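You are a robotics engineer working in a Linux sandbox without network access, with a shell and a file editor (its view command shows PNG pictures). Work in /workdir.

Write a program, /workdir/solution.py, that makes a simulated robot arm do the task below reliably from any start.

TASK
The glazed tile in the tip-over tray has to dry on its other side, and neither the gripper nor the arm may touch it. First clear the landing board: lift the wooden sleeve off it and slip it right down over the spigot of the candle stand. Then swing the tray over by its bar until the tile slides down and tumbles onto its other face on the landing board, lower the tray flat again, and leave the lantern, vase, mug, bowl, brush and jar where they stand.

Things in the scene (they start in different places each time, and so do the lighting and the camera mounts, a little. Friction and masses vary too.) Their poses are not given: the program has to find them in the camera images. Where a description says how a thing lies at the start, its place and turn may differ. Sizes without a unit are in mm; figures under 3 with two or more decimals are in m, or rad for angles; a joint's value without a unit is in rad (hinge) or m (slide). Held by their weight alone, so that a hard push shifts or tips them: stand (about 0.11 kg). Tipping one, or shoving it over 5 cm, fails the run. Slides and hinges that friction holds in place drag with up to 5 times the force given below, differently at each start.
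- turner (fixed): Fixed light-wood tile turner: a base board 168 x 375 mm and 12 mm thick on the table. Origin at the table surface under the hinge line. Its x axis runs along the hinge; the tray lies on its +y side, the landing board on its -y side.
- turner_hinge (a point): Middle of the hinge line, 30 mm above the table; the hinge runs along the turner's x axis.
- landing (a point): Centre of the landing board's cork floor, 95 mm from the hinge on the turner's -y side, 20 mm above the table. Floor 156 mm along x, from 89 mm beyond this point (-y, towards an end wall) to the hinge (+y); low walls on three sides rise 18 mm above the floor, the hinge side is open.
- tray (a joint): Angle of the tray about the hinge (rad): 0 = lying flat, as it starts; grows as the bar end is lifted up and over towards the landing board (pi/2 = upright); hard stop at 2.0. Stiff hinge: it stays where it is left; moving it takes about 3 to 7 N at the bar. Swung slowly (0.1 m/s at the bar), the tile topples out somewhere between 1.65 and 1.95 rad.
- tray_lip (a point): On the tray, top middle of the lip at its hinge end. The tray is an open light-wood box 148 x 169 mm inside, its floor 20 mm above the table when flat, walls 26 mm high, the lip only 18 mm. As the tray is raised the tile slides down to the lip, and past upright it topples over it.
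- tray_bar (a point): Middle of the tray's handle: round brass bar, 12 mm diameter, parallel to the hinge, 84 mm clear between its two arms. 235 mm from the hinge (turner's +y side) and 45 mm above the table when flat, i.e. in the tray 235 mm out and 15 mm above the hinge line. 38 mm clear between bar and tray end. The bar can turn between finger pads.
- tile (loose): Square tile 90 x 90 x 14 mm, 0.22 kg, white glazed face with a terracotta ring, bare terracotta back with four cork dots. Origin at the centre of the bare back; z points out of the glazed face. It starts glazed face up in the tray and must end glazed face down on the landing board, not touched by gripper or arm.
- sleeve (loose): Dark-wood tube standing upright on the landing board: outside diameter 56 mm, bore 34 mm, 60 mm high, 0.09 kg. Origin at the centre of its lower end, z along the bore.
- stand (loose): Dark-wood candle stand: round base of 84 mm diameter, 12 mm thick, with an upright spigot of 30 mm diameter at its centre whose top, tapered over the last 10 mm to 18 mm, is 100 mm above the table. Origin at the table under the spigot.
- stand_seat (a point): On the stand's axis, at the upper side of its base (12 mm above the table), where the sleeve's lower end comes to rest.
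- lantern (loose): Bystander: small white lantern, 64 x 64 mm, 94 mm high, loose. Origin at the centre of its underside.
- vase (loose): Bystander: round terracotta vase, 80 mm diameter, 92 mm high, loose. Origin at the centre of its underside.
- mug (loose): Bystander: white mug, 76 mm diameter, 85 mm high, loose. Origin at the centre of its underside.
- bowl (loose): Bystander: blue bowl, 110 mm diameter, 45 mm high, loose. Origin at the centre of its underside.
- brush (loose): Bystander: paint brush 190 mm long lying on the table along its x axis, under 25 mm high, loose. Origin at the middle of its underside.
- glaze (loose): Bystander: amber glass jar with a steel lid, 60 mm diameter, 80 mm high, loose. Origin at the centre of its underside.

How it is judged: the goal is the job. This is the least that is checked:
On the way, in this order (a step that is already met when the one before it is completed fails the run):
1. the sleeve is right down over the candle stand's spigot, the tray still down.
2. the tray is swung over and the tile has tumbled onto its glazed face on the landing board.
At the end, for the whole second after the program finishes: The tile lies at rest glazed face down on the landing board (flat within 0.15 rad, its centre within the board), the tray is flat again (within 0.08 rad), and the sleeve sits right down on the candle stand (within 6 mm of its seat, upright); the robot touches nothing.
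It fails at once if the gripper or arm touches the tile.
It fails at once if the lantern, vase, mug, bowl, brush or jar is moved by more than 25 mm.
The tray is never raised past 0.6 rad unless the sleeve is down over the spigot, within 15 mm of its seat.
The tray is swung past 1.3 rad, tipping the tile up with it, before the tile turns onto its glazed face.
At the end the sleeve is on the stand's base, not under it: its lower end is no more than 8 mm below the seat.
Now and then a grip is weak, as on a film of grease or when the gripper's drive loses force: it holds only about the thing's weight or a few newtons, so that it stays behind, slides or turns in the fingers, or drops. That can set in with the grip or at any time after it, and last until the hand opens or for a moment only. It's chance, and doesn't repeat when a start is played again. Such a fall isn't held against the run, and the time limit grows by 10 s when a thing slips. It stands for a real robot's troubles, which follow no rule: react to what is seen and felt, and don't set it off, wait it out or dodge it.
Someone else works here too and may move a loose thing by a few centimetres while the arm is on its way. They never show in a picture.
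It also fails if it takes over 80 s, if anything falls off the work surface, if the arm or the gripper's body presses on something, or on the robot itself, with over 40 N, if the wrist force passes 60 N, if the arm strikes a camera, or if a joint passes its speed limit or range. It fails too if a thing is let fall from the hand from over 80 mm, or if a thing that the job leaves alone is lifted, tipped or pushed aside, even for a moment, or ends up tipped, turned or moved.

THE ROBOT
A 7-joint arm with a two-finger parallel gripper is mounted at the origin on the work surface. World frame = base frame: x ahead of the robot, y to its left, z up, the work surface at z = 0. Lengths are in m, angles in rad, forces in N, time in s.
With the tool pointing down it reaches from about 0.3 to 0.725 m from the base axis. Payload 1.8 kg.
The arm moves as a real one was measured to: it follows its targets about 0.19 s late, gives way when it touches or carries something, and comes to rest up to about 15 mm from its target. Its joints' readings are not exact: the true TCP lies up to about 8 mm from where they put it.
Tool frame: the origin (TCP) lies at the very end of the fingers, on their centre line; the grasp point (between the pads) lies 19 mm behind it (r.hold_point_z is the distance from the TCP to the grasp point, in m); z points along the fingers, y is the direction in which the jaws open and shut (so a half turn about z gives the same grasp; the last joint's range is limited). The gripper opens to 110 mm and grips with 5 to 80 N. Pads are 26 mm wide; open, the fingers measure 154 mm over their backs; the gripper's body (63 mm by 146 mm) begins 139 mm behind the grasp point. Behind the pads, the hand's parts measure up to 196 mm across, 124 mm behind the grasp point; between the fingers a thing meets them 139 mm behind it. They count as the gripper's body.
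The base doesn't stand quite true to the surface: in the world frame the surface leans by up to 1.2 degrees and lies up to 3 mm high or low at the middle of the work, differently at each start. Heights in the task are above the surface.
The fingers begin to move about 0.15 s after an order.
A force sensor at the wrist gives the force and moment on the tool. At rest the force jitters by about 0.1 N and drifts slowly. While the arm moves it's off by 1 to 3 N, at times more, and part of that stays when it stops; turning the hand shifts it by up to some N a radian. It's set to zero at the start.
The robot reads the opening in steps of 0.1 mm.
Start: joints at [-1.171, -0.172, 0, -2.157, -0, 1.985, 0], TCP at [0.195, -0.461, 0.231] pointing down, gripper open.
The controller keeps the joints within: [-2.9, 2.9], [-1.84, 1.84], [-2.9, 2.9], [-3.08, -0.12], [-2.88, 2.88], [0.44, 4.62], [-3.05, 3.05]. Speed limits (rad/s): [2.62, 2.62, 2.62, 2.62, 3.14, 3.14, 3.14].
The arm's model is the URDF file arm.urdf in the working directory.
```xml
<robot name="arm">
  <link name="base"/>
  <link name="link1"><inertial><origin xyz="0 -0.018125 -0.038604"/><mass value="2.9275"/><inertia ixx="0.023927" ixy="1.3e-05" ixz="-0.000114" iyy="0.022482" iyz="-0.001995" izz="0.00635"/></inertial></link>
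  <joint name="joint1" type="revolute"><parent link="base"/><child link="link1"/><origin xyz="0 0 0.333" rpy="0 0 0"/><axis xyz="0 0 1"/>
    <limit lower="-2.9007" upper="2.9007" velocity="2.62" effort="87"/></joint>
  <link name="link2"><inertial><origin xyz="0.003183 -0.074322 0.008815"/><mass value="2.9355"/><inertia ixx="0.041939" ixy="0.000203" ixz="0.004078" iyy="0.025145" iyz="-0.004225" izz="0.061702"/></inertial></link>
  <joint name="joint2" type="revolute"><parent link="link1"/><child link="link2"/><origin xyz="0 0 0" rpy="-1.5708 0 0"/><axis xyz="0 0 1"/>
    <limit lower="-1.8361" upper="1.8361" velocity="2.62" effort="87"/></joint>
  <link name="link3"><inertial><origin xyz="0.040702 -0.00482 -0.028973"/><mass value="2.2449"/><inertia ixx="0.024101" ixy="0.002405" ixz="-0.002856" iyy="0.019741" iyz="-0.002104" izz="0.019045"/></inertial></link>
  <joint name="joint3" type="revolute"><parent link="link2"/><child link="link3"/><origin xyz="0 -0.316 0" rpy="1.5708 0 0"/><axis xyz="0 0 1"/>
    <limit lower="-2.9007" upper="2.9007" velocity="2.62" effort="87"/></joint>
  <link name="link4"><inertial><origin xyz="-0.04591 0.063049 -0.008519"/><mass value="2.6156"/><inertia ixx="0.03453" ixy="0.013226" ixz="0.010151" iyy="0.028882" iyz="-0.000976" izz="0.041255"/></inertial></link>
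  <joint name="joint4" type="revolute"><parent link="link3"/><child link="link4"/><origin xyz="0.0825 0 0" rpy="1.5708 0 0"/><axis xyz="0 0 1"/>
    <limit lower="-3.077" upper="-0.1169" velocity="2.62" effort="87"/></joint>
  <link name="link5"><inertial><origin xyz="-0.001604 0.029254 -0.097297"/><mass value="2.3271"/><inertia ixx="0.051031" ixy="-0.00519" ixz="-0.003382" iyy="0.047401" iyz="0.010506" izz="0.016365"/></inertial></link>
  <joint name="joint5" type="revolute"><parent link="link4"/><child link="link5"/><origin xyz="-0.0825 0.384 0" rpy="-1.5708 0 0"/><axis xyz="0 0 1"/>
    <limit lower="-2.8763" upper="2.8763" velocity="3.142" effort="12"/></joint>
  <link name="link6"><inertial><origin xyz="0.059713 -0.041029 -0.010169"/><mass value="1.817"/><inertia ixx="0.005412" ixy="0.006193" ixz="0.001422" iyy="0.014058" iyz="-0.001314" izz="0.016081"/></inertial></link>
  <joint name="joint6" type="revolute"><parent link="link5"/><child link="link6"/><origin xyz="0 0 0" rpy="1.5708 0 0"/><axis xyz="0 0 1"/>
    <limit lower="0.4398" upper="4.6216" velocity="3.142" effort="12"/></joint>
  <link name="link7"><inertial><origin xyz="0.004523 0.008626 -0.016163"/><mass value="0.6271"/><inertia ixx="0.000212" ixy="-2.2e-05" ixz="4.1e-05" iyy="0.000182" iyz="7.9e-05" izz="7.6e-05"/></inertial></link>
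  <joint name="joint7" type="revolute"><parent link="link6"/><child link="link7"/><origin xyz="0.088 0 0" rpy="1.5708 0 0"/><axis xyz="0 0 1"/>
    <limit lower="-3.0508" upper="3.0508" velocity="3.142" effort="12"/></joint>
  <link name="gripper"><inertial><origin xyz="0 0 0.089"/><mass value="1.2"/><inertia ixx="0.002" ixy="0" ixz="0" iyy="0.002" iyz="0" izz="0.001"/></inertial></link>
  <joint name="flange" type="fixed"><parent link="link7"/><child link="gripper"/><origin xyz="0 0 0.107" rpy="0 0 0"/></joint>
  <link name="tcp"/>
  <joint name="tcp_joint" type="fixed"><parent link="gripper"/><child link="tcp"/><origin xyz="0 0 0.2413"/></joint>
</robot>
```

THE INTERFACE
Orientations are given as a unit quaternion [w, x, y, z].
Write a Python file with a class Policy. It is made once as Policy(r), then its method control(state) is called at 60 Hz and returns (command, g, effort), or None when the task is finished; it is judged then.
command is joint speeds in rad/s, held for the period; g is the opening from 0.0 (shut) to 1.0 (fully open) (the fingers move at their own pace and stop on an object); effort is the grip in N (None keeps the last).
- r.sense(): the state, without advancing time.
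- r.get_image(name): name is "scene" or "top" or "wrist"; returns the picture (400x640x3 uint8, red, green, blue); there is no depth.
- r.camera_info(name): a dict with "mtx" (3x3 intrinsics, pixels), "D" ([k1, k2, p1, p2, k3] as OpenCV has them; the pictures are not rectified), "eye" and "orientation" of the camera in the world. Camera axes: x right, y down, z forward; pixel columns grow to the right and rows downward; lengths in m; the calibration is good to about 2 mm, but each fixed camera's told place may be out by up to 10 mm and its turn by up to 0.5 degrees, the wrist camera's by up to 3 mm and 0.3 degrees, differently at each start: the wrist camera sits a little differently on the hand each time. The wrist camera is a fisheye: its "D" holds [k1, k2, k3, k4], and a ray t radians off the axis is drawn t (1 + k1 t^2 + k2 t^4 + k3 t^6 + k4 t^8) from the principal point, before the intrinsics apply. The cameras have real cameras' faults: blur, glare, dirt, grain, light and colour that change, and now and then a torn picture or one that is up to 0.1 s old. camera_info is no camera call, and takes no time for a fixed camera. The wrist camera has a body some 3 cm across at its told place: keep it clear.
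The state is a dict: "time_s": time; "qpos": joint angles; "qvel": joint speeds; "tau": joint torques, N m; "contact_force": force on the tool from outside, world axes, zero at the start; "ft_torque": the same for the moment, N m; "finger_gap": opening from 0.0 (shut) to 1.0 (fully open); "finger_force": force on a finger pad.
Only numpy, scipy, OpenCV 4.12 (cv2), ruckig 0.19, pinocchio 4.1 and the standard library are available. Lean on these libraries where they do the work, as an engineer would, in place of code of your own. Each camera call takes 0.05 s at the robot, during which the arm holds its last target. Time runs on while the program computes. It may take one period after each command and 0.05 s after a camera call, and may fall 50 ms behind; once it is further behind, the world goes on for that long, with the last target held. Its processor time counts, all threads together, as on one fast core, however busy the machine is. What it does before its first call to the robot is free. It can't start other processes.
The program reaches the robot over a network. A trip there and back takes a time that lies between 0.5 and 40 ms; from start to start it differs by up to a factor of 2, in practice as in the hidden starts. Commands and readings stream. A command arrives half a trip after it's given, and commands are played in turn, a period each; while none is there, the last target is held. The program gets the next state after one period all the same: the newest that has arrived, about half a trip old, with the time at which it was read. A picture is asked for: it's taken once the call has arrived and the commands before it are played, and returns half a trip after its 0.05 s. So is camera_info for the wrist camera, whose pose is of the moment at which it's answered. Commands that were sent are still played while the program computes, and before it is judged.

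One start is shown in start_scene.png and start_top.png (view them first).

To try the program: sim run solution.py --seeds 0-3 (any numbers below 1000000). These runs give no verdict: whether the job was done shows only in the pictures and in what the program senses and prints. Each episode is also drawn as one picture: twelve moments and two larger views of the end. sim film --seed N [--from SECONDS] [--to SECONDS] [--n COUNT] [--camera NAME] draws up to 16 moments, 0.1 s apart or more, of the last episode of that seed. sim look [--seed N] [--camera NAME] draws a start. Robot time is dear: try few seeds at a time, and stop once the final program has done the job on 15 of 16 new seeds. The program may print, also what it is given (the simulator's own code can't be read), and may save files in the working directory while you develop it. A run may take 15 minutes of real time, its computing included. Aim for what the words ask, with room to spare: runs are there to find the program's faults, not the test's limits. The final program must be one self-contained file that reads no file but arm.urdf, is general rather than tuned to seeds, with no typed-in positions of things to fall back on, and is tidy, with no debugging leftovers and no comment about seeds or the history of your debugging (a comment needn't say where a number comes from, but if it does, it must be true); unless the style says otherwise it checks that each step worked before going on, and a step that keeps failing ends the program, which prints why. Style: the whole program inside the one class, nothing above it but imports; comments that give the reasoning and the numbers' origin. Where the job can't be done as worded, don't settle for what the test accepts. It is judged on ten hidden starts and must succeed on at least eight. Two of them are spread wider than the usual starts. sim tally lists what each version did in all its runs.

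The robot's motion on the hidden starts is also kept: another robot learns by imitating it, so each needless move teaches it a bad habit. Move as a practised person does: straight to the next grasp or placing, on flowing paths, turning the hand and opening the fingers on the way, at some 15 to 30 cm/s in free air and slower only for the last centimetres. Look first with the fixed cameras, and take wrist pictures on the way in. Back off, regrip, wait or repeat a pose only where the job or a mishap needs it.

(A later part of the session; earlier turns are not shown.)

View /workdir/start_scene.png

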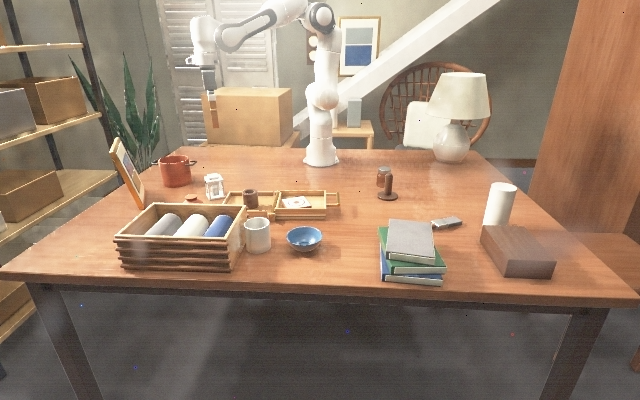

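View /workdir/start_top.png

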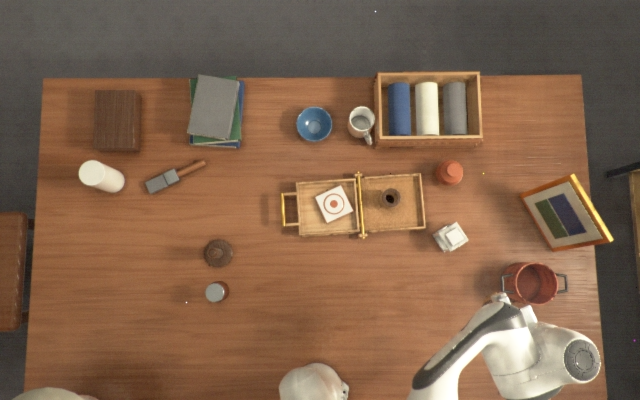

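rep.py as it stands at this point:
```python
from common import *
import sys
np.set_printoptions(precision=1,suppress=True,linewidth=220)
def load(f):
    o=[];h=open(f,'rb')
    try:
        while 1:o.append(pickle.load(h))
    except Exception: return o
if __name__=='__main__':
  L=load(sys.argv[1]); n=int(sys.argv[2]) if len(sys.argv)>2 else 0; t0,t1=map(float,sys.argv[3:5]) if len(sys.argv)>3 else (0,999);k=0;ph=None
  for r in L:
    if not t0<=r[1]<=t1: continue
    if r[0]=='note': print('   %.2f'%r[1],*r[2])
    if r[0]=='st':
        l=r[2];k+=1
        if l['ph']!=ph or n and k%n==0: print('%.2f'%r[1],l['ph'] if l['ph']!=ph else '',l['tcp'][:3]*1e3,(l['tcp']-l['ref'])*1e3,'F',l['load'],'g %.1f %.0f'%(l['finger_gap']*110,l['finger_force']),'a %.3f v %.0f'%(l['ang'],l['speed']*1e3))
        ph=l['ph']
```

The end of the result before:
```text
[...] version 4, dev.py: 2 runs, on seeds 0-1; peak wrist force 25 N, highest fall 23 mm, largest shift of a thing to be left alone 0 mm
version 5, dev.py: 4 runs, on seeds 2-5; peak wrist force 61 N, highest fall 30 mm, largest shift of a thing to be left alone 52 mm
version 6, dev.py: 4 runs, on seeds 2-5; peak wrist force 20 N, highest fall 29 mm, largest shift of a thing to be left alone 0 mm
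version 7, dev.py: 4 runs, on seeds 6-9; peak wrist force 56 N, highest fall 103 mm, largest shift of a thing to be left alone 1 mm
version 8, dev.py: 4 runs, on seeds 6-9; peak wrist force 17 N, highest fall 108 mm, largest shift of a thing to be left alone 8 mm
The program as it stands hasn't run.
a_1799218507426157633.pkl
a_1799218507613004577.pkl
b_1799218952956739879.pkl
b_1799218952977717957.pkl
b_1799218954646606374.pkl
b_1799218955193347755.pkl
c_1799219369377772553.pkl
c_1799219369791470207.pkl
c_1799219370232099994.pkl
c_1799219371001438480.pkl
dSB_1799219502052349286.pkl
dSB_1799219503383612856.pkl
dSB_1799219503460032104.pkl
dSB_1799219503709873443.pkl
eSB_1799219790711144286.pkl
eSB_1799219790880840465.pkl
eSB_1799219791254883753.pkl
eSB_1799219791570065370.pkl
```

```bash
cd /workdir && sed -n 276,326p solution.py; echo ......; sed -n '/def hold_here/,$p' solution.py; cat ov.py p12.py
```

```bash
cd /workdir && python rep.py runs/eSB_1799219791570065370.pkl 0 | cut -c1-220 | head -120
```

```text
            return grip * pin.SE3(np.eye(3), np.array([0, 0, 0.012]))

        return (yield from self.pick_sleeve(lying_grip)) and (yield from self.stand_on_landing())

    def stand_on_landing(self):
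        """Stand a sleeve that is held askew on the landing board, the hand leaning over the flat tray."""
        self.sleeve_yaw = self.yaw_of(self.turner) - np.sign(self.held.rotation[0, 2]) * np.pi / 2
        return (yield from self.put_on_landing(self.hand_for_sleeve(self.place(self.turner, self.LANDING), self.sleeve_yaw), self.held))

    def put_on_landing(self, goal, held):
        """Carry the sleeve to a hand pose over the landing board and leave it there. False if it is lost."""
        above = pin.SE3(goal.rotation, goal.translation + (0, 0, 0.045 if self.distance(goal) < 0.05 else self.CLEAR_Z - self.FLOOR_Z))
        while self.gap > 0.040 and (self.turn_left(above) > 0.05 or self.distance(above) > 0.015):
            self.travel(above)
            yield
        yield from self.set_down(goal)
        if self.gap < 0.040:
            return False
        self.sleeve = self.hand * held
        yield from self.release(0.084)
        return True

    # ------------------------------------------------------------------ the tray

    def tip_tile(self):
        self.drag = 7.0   # N at the bar: the description's figure until the hinge has been felt
        yield from self.take_bar(self.see_turner, self.CLEAR_Z - self.BAR[2] + self.BAR_DEPTH)
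        for _ in range(3):
            yield from self.swing_until_done(True)
            if (yield from self.swing_until_done(False, check_tile=True)):
                break
        else:
            yield from self.swing_until_done(False)
            yield from self.leave_tray()
            raise self.GiveUp("the tile was not seen face down on the landing board after three swings")
        for _ in range(3):
            if (yield from self.leave_tray()):
                return
            yield from self.take_bar(self.see_tray, 0.045)
            yield from self.swing_until_done(False)
        raise self.GiveUp("the tray would not lie flat")

    def hinged(self, angle):
        """The tray's frame in the turner's: the same frame when the tray is flat."""
        turn = pin.exp3(np.array([angle, 0, 0]))
        return pin.SE3(turn, self.HINGE - turn @ self.HINGE)

    def angle_of(self, bar):
        """The tray's angle for a place of the bar in the turner's frame."""
        return np.arctan2(*(bar - self.HINGE)[:0:-1]) - np.arctan2(*(self.BAR - self.HINGE)[:0:-1])

......
    def hold_here(self, trim):
        """Restart the path from where the hand is, which also takes the strain out of a contact."""
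        self.follow(self.hand)
        self.q_ref, self.q_model = self.state["qpos"].copy(), self.state["qpos"].copy()
        self.v_ref, self.v_model, self.friction_push = np.zeros((3, 7))
        self.drive, self.trim, self.yielding = self.q_ref.copy(), trim.copy(), np.zeros((3, 3))
        self.history = deque([(self.now - self.DT, self.q_model)], maxlen=30)

    def servo(self):
        """Joint speeds that keep the soft, sticky arm on the path to about a millimetre.

        The arm's model supplies the lead that damping, inertia and friction call for. Feedback acts only on
        the difference between the arm and that model, so the arm's known lag does not wind it up.
        """
        self.otg.update(self.path, self.path_out)
        self.path_out.pass_to_input(self.path)
        self.ref = np.array(self.path_out.new_position)

        # One step of inverse kinematics, with the spare freedom keeping the elbow up (joint 3 near zero). A joint
        # at its limit is left out, and the damping grows with the error, so a goal out of reach does no harm.
        pose, jacobian = self.hand_pose(self.q_ref), self.jacobian(self.q_ref, self.tcp)
        turn = pin.log3(pin.rpy.rpyToMatrix(self.ref[:2:-1]) @ self.DOWN @ pose.rotation.T)
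        way, posture = np.r_[self.ref[:3] - pose.translation, turn], -0.01 * self.q_ref * (0, 0, 1, 0, 0, 0, 0)
        free = np.ones(7, bool)
        for _ in range(2):
            usable = jacobian * free
            inverse = usable.T @ np.linalg.inv(usable @ usable.T + (1e-4 + 2 * way @ way) * np.diag([1, 1, 1, 10, 10, 10]))
            step = inverse @ (way - usable @ posture) + posture * free
            q_ref = self.q_ref + step / max(1, np.abs(step).max() / (1.5 * self.DT))
            free &= (self.lowest < q_ref) & (q_ref < self.highest)
        q_ref = np.clip(q_ref, self.lowest, self.highest)
        v_ref = (q_ref - self.q_ref) / self.DT
        a_ref = np.clip((v_ref - self.v_ref) / self.DT, -4, 4)
        self.q_ref, self.v_ref = q_ref, v_ref

        flange = self.jacobian(q_ref, self.flange)
        stiffness = self.JOINT_K + flange.T @ self.FLANGE_K @ flange
        damping = self.JOINT_D + flange.T @ self.FLANGE_D @ flange
        mass = pin.crba(self.model, self.data, q_ref) + self.ROTOR_INERTIA * np.eye(7)
        # The last target stays in force through a picture or a long computation, so the model runs on too.
        missed = int(np.clip(round((self.now - self.history[-1][0]) / self.DT) - 1, 0, 20))
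        drives = [self.drive] * missed + [q_ref + np.linalg.solve(stiffness, damping @ v_ref + 0.7 * mass @ a_ref)]
        for count, self.drive in enumerate(drives):
            self.v_model = np.linalg.solve(mass + self.DT * damping, mass @ self.v_model + self.DT * stiffness @ (self.drive - self.q_model))
            self.q_model = self.q_model + self.DT * self.v_model
            self.history.append((self.now - (missed - count) * self.DT, self.q_model))
        times, models = zip(*self.history)
        expected = np.array([np.interp(self.now - self.DELAY, times, joint) for joint in np.transpose(models)])

        # In the directions in which the hand is to yield, the force takes the place of the position error.
        miss = jacobian @ (expected - self.state["qpos"])
        miss[:3] += self.yielding @ (self.load / self.HAND_K - miss[:3])
        error = inverse @ miss
        self.trim = np.clip(self.trim + 1.5 * self.DT * error, -0.3, 0.3)
        self.friction_push += 0.4 * (0.85 * self.FRICTION * np.tanh((self.v_model + 6 * error) / 0.015) - self.friction_push)
        target = self.drive + self.trim + 0.5 * error + np.linalg.solve(stiffness, self.friction_push)

        command = (target - self.q_target) / self.DT
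        command /= max(1, np.abs(command).max() / 1.6)
        self.q_target += command * self.DT
        return command
from rep import *
import solution, pinocchio as pin
class R:
    def __init__(s): s.c=caps()[0]
    def sense(s): return s.c['state']
    def camera_info(s,n): return s.c[n+'_info']
P=solution.Policy(R())
def views(f):
    out=[]
    for r in load(f):
        if r[0]=='pic':
            P.mount=pin.SE3(r[5]); v=P.view(r[2],r[3],True,pin.SE3(r[4]),r[6]); v.t=r[1]; v.notes=[]; v.raw=r; out.append(v)
        if r[0]=='note' and r[3] and out: out[-1].notes.append((r[2],r[3][0],pin.SE3(r[3][1])))
    return out
def draw(v,box=(0,0,640,400),z=1,items=None):
    x,y,w,h=box; im=cv2.warpAffine(v.image,np.array([[z,0,-z*x],[0,z,-z*y]],float),(int(w*z),int(h*z)),flags=cv2.INTER_CUBIC)
    for n,o,T in (items if items is not None else v.notes):
        if not hasattr(P,o): continue
        for p in P.edges(v,getattr(P,o),T)[1]: cv2.circle(im,tuple(np.round((p-(x,y))*z).astype(int)),1 if z>1.5 else 0,(0,255,0) if 'stand' in o else (0,255,255),-1)
    cv2.putText(im,'%.2f'%v.t,(3,14),0,.5,(255,255,0)); return im
from ov import *
ims=[]
for f in sorted(glob.glob('runs/%s_*'%sys.argv[1])):
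    L=load(f);N=[r for r in L if r[0]=='note']
    P.turner=pin.SE3([r[3][1] for r in N if r[2][0]=='turner'][2]);P.stand=pin.SE3([r[3][1] for r in N if r[2][0]=='seat'][0])
    t=[r for r in L if r[0]=='top'][0];P.top=P.view(t[2],t[3],False);P.sleeve=P.stand
    V=[v for v in views(f) if v.t>6.5 and any(n[0][0] in('find','sleeve') for n in v.notes)]
    for k,v in enumerate(V):
        if v.notes[-1][0][0]!='find' and (k%4!=1 or v.t>17): continue
        o=[];P.note=lambda *a,**k:o.append(a);P.find_sleeve(v)
        im=draw(v,(60,20,520,280),1.2,[(0,'sleeve_outline',o[0][2])]);cv2.putText(im,str(o[0][1][:3]),(80,20),0,.7,(255,255,255),2);ims.append(im);print('%.2f'%v.t,o[0][1],(o[0][2].translation*1e3).round())
save('a.png',grid(ims,3))
```

```text
0.00 seat_sleeve/pick_sleeve/approach [ 195.2 -461.   231.9] [-0. -0.  0. -0. -0. -0.] F [0. 0. 0.] g 109.9 0 a 0.000 v 0
   2.35 turner 0.422 0.679 [539.2, 121.8, 0.1, 0.7, -0.3, -8.9]
   2.35 sleeve 0.558 0.724 [-1.8, -100.5, 50.0, 0.0, -0.0, -0.0]
   2.70 turner 0.558 0.678 [546.3, 116.2, 3.7, 0.5, -0.4, -10.9]
   2.70 sleeve 0.412 0.596 [-1.0, -101.1, 49.8, -0.0, -0.0, -0.0]
   3.07 turner 0.556 0.757 [546.6, 115.3, 4.6, 0.6, -0.5, -10.9]
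   3.07 sleeve 0.319 0.745 [-0.2, -98.1, 50.0, -0.0, 0.0, -0.0]
   3.42 turner 0.552 0.727 [547.0, 115.9, 4.8, 0.6, -0.6, -11.1]
   3.42 sleeve 0.354 0.784 [-0.6, -99.5, 49.6, 0.0, 0.0, -0.0]
3.85 seat_sleeve/pick_sleeve/grip [526.8  20.   52. ] [ 0.1  2.1  2.2 -2.1  2.2  1.5] F [ 0.2 -0.1 -0.2] g 84.0 0 a 0.000 v 81
4.12 seat_sleeve/carry_sleeve [526.7  19.3  45.6] [-0.   1.4 -2.6 -1.7  1.8 -0.9] F [-0.1 -0.2 -0.1] g 53.9 31 a 0.000 v 7
   4.83 held 0.75 0.431 0.764 [-0.4, -0.9, -6.1, 0.0, -0.3, -0.0]
   5.58 held 0.75 0.334 0.792 [-0.2, -0.8, -6.8, 0.1, -0.2, 0.0]
   5.67 INJECT drop
6.08 seat_sleeve/recover_sleeve/release [ 493.6 -199.6  154.2] [ 3.8 20.   2.4 -0.6 -8.2  1.8] F [0.  0.  0.1] g 33.8 0 a 0.000 v 259
6.48 seat_sleeve/recover_sleeve [ 484.6 -286.4  153. ] [-0.8  1.   1.2 -1.  -3.1 -3.2] F [-0.1 -1.   0.6] g 78.1 0 a 0.000 v 113
   7.82 find ['U0.92', 'L0.90', 'L0.73', 'L0.58'] [494.6, -200.8, 30.7, 0.5, -0.6, -10.9]
7.82 seat_sleeve/pick_sleeve/approach [ 454.3 -183.5  200.4] [-1.8  2.5  0.4  3.4  2.8 -2.7] F [-0.1  0.9  0.1] g 84.0 0 a 0.000 v 25
   8.18 sleeve 0.169 0.329 [9.0, -318.6, 28.6, -0.1, -0.1, 0.0]
   8.53 sleeve 0.196 0.371 [6.5, -318.5, 28.8, -0.0, -0.1, 0.0]
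   8.88 sleeve 0.202 0.485 [10.0, -318.4, 26.5, -0.1, -0.1, 0.0]
   9.23 sleeve 0.186 0.357 [10.3, -316.5, 25.8, -0.0, -0.1, 0.0]
   9.60 sleeve 0.181 0.357 [10.2, -316.2, 25.9, -0.0, -0.1, 0.0]
   9.97 sleeve 0.177 0.378 [10.5, -316.5, 25.9, -0.0, -0.1, 0.0]
   10.32 sleeve 0.186 0.347 [10.1, -316.0, 25.6, -0.0, -0.1, 0.0]
   10.67 sleeve 0.181 0.347 [10.3, -316.1, 25.7, -0.0, -0.1, 0.0]
   11.03 sleeve 0.179 0.347 [10.2, -316.1, 25.8, -0.0, -0.1, 0.0]
   11.09 sleeve 0.186 0.337 [10.5, -316.2, 25.9, -0.0, -0.1, 0.0]
11.09 seat_sleeve/recover_sleeve [ 496.1 -198.7  107.9] [ 0.2  0.2 -0.   0.5  1.2  1.6] F [ 0. -0. -0.] g 84.0 0 a 0.000 v 0
   12.41 find ['L0.87', 'U0.78', 'L0.73', 'U0.60'] [500.9, -197.3, 29.4, -121.1, -11.8, -121.8]
12.41 seat_sleeve/lay_on_landing/pick_sleeve/approach [ 455.6 -185.7  199.8] [-3.  -0.6 -0.2 -5.   4.3 -1.7] F [-0.9  0.1 -0.3] g 84.0 0 a 0.000 v 27
   12.77 sleeve 0.857 1.0 [4.5, -320.4, 27.9, -114.8, -23.8, -114.7]
   13.13 sleeve 0.665 0.0 [4.7, -318.6, 27.8, -114.4, -24.1, -114.7]
   13.48 sleeve 0.715 0.0 [14.7, -312.4, 27.8, -115.4, -22.2, -115.9]
   13.85 sleeve 0.626 0.0 [11.5, -312.7, 27.8, -115.5, -23.5, -114.6]
   14.22 sleeve 0.499 0.0 [10.9, -311.7, 27.8, -114.4, -24.4, -114.3]
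   14.59 sleeve 0.481 0.0 [17.0, -324.2, 27.5, -124.5, -7.0, -124.4]
   14.94 sleeve 0.526 0.0 [18.1, -326.4, 27.6, -124.8, -6.3, -124.9]
   15.29 sleeve 0.531 0.0 [17.0, -326.3, 27.7, -123.3, -9.1, -123.5]
   15.36 sleeve 0.514 0.0 [16.6, -326.3, 27.6, -122.5, -10.8, -122.5]
15.36 seat_sleeve/recover_sleeve [ 491.2 -199.6  109.5] [ 1.   0.2 -0.6 -3.9 -0.6  2.3] F [0. 0. 0.] g 84.0 0 a 0.000 v 1
   16.68 find ['L0.90', 'U0.89', 'L0.53', 'L0.37'] [499.0, -197.6, 29.2, -120.5, -12.6, -121.6]
16.68 seat_sleeve/lay_on_landing/pick_sleeve/approach [ 481.7 -159.3  200.3] [-1.1  1.1  0.3  4.2 -0.9 -7.3] F [0.4 1.3 0.1] g 84.0 0 a 0.000 v 27
   17.04 sleeve 0.931 1.0 [12.6, -317.0, 27.5, -116.4, -21.9, -115.6]
   17.39 sleeve 0.782 1.0 [11.8, -316.3, 27.4, -115.2, -23.7, -114.6]
   17.75 sleeve 0.566 0.0 [18.4, -354.6, 27.5, -112.1, -27.9, -111.8]
   18.10 sleeve 0.501 0.0 [18.2, -355.8, 27.5, -111.6, -29.0, -110.9]
18.58 seat_sleeve/lay_on_landing/pick_sleeve/grip [ 497.  -194.6   27.7] [-0.6  1.6  1.8 -0.9  0.7 -0.3] F [-0.2  0.7 -2.1] g 84.0 0 a 0.000 v 81
19.40 seat_sleeve/recover_sleeve/release [ 499.5 -197.9   24.2] [ 1.3 -0.7 -0.6 -0.3 -1.8  3.1] F [-0.  -0.1  0. ] g 0.4 0 a 0.000 v 1
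   19.80 sleeve 0.518 0.0 [18.8, -328.0, 27.4, -117.5, -20.3, -116.7]
19.80 seat_sleeve/recover_sleeve [ 498.7 -197.6   24.5] [ 0.5 -0.4 -0.3  0.   0.2 -0.3] F [-0.2  0.  -0. ] g 77.8 0 a 0.000 v 1
   21.43 find ['L1.03', 'U1.00', 'L0.64', 'L0.56'] [499.3, -198.6, 29.0, -121.8, -10.2, -122.8]
21.43 seat_sleeve/lay_on_landing/pick_sleeve/approach [ 490.  -156.5  200.1] [-1.2  2.2  0.1  3.3  1.2 -6.1] F [ 0.   1.1 -0.1] g 84.0 0 a 0.000 v 24
   21.79 sleeve 0.999 1.0 [13.0, -317.3, 27.3, -116.8, -21.2, -116.2]
   22.14 sleeve 0.813 1.0 [13.4, -314.7, 27.2, -117.3, -21.5, -115.5]
   22.49 sleeve 0.66 0.0 [13.3, -312.8, 27.1, -117.0, -22.1, -115.1]
   22.84 sleeve 0.469 0.0 [21.5, -362.5, 27.3, -114.3, -25.8, -112.9]
23.32 seat_sleeve/lay_on_landing/pick_sleeve/grip [ 499.1 -193.9   28.2] [-0.5  1.1  2.5  1.4 -0.8 -0.9] F [-0.   0.6 -2.2] g 84.0 0 a 0.000 v 79
24.12 seat_sleeve/recover_sleeve/release [ 500.8 -196.8   24. ] [ 0.8 -1.  -0.6 -0.1 -2.8  1.8] F [ 0.2 -0.1  0.2] g 0.4 0 a 0.000 v 0
   24.52 sleeve 0.523 0.0 [23.7, -329.9, 27.2, -125.0, -8.4, -122.7]
24.52 seat_sleeve/recover_sleeve [ 500.7 -196.8   24.3] [ 0.7 -1.  -0.4 -0.  -0.2  0.3] F [ 0.1 -0.1  0.2] g 77.8 0 a 0.000 v 1
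   26.15 find ['L1.11', 'U0.96', 'L0.72', 'L0.49'] [500.1, -198.3, 29.1, -123.0, -9.1, -122.9]
26.15 seat_sleeve/lay_on_landing/pick_sleeve/approach [ 493.2 -154.8  200.2] [-1.   2.6  0.2  3.9  0.9 -6.2] F [0.4 0.8 0. ] g 84.0 0 a 0.000 v 21
   26.51 sleeve 1.092 1.0 [14.0, -317.2, 27.3, -117.8, -20.6, -116.2]
   26.86 sleeve 0.9 1.0 [13.6, -314.7, 27.2, -116.1, -22.5, -115.2]
   27.21 sleeve 0.523 0.0 [19.2, -355.8, 27.2, -113.1, -27.1, -112.1]
   27.56 sleeve 0.544 0.0 [12.5, -311.4, 27.1, -117.9, -20.2, -116.4]
28.01 seat_sleeve/lay_on_landing/pick_sleeve/grip [ 499.2 -193.9   28.9] [-0.6  0.9  2.7 -1.1 -1.2 -1.6] F [ 0.6 -0.7 -2.4] g 84.0 0 a 0.000 v 85
28.81 seat_sleeve/recover_sleeve/release [ 501. -197.   24.] [ 0.8 -1.1 -0.6  0.7 -3.   1.8] F [0.3 0.2 0.1] g 0.4 0 a 0.000 v 1
   29.21 sleeve 0.531 0.0 [24.2, -329.8, 27.2, -125.4, -7.0, -123.7]
29.21 seat_sleeve/recover_sleeve [ 500.8 -197.    24.2] [ 0.6 -1.  -0.4 -0.  -0.1  0.2] F [0.4 0.1 0.1] g 77.8 0 a 0.000 v 1
   30.82 find ['L1.07', 'U0.92', 'L0.86', 'L0.56'] [500.6, -198.2, 29.1, -122.2, -10.4, -122.3]
30.82 seat_sleeve/lay_on_landing/pick_sleeve/approach [ 492.7 -155.1  200.2] [-0.9  2.7  0.2  3.8  1.8 -5.8] F [0.3 0.8 0.1] g 84.0 0 a 0.000 v 29
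   31.19 sleeve 1.061 1.0 [13.9, -316.9, 27.3, -117.8, -21.1, -115.5]
   31.56 sleeve 0.88 1.0 [12.8, -315.1, 27.2, -117.0, -23.2, -113.8]
   31.91 sleeve 0.554 0.0 [17.7, -354.1, 27.2, -113.1, -29.2, -110.1]
   32.27 sleeve 0.617 0.0 [-2.9, -317.4, 27.2, -116.1, -24.9, -112.7]
32.71 seat_sleeve/lay_on_landing/pick_sleeve/grip [ 498.7 -194.    28.8] [-0.5  1.1  2.6 -1.  -0.7 -1.4] F [-0.5  0.1 -1.5] g 84.0 0 a 0.000 v 83
33.51 seat_sleeve/recover_sleeve/release [ 500.1 -197.2   24.1] [ 0.7 -1.  -0.6  0.4 -2.6  1.8] F [0.4 0.2 0.4] g 0.4 0 a 0.000 v 1
   33.91 sleeve 0.535 0.0 [23.6, -330.3, 27.1, -126.1, -8.6, -121.6]
33.91 seat_sleeve/recover_sleeve [ 500.  -197.1   24.2] [ 0.6 -1.  -0.4  0.  -0.1  0.1] F [0.3 0.2 0.3] g 77.8 0 a 0.000 v 0
   35.52 find ['L1.07', 'U0.93', 'L0.58', 'L0.35'] [500.4, -198.3, 29.1, -122.5, -9.7, -122.7]
35.52 seat_sleeve/lay_on_landing/pick_sleeve/approach [ 491.6 -155.2  200.2] [-0.8  2.8  0.2  3.7  2.3 -5.5] F [ 0.2  1.1 -0. ] g 84.0 0 a 0.000 v 29
   35.89 sleeve 1.119 1.0 [13.5, -316.9, 27.3, -117.2, -21.6, -115.5]
   36.24 sleeve 0.828 1.0 [13.7, -315.2, 27.2, -118.2, -21.0, -115.4]
   36.60 sleeve 0.745 0.0 [13.7, -312.6, 27.2, -116.6, -22.7, -114.6]
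   36.95 sleeve 0.552 0.0 [11.6, -312.1, 27.2, -117.3, -22.4, -114.6]
37.50 seat_sleeve/lay_on_landing/pick_sleeve/grip [ 498.9 -194.    27.6] [-1.   1.5  1.9  2.  -0.6 -1.5] F [ 1.1  0.4 -2.8] g 84.0 0 a 0.000 v 86
38.30 seat_sleeve/recover_sleeve/release [ 501.2 -197.9   24.1] [ 0.9 -1.5 -0.6 -0.2 -3.3  2.2] F [-0.1  0.1  0.3] g 0.4 0 a 0.000 v 1
   38.70 sleeve 0.537 0.0 [23.7, -329.7, 27.2, -125.2, -8.5, -122.5]
38.70 seat_sleeve/recover_sleeve [ 500.6 -197.3   24.3] [ 0.3 -0.8 -0.3  0.7  0.3 -0.5] F [-0.   0.   0.3] g 77.8 0 a 0.000 v 1
   40.32 find ['L1.08', 'U0.96', 'L0.91', 'L0.54'] [500.9, -198.6, 29.1, -123.2, -8.6, -123.2]
40.32 seat_sleeve/lay_on_landing/pick_sleeve/approach [ 494.3 -155.4  200.3] [-0.8  3.   0.3  3.5  2.4 -5.5] F [-0.2  0.9  0.1] g 84.0 0 a 0.000 v 28
   40.67 sleeve 0.853 1.0 [13.8, -316.5, 27.6, -118.0, -20.5, -116.1]
   41.04 sleeve 0.772 1.0 [12.5, -314.5, 27.4, -117.0, -22.4, -114.7]
   41.41 sleeve 0.568 0.0 [21.6, -362.1, 27.5, -114.0, -26.8, -112.0]
42.07 seat_sleeve/lay_on_landing/pick_sleeve/grip [ 497.9 -194.1   28.6] [-1.2  0.6  2.2 -2.3 -0.1 -1.8] F [-1.2  0.6 -1.7] g 84.0 0 a 0.000 v 91
42.87 seat_sleeve/recover_sleeve/release [ 500.4 -196.3   24.4] [ 1.2 -0.8 -0.4  1.  -3.1  2.8] F [0.  0.  0.3] g 0.4 0 a 0.000 v 2
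   43.27 sleeve 0.403 0.0 [-0.4, -313.2, 27.5, -115.7, -24.4, -113.5]
43.27 seat_sleeve/recover_sleeve [ 499.6 -196.    24.5] [ 0.4 -0.5 -0.4  0.   0.5 -0.7] F [0.1 0.1 0.3] g 77.8 0 a 0.000 v 1
   44.90 find ['L1.08', 'U1.04', 'L0.85', 'L0.51'] [500.2, -197.7, 29.3, -122.4, -9.8, -122.7]
44.90  [ 492.2 -154.1  200.1] [-1.   2.9  0.1  3.4  2.1 -5.6] F [0.1 1.4 0.2] g 84.0 0 a 0.000 v 23
```

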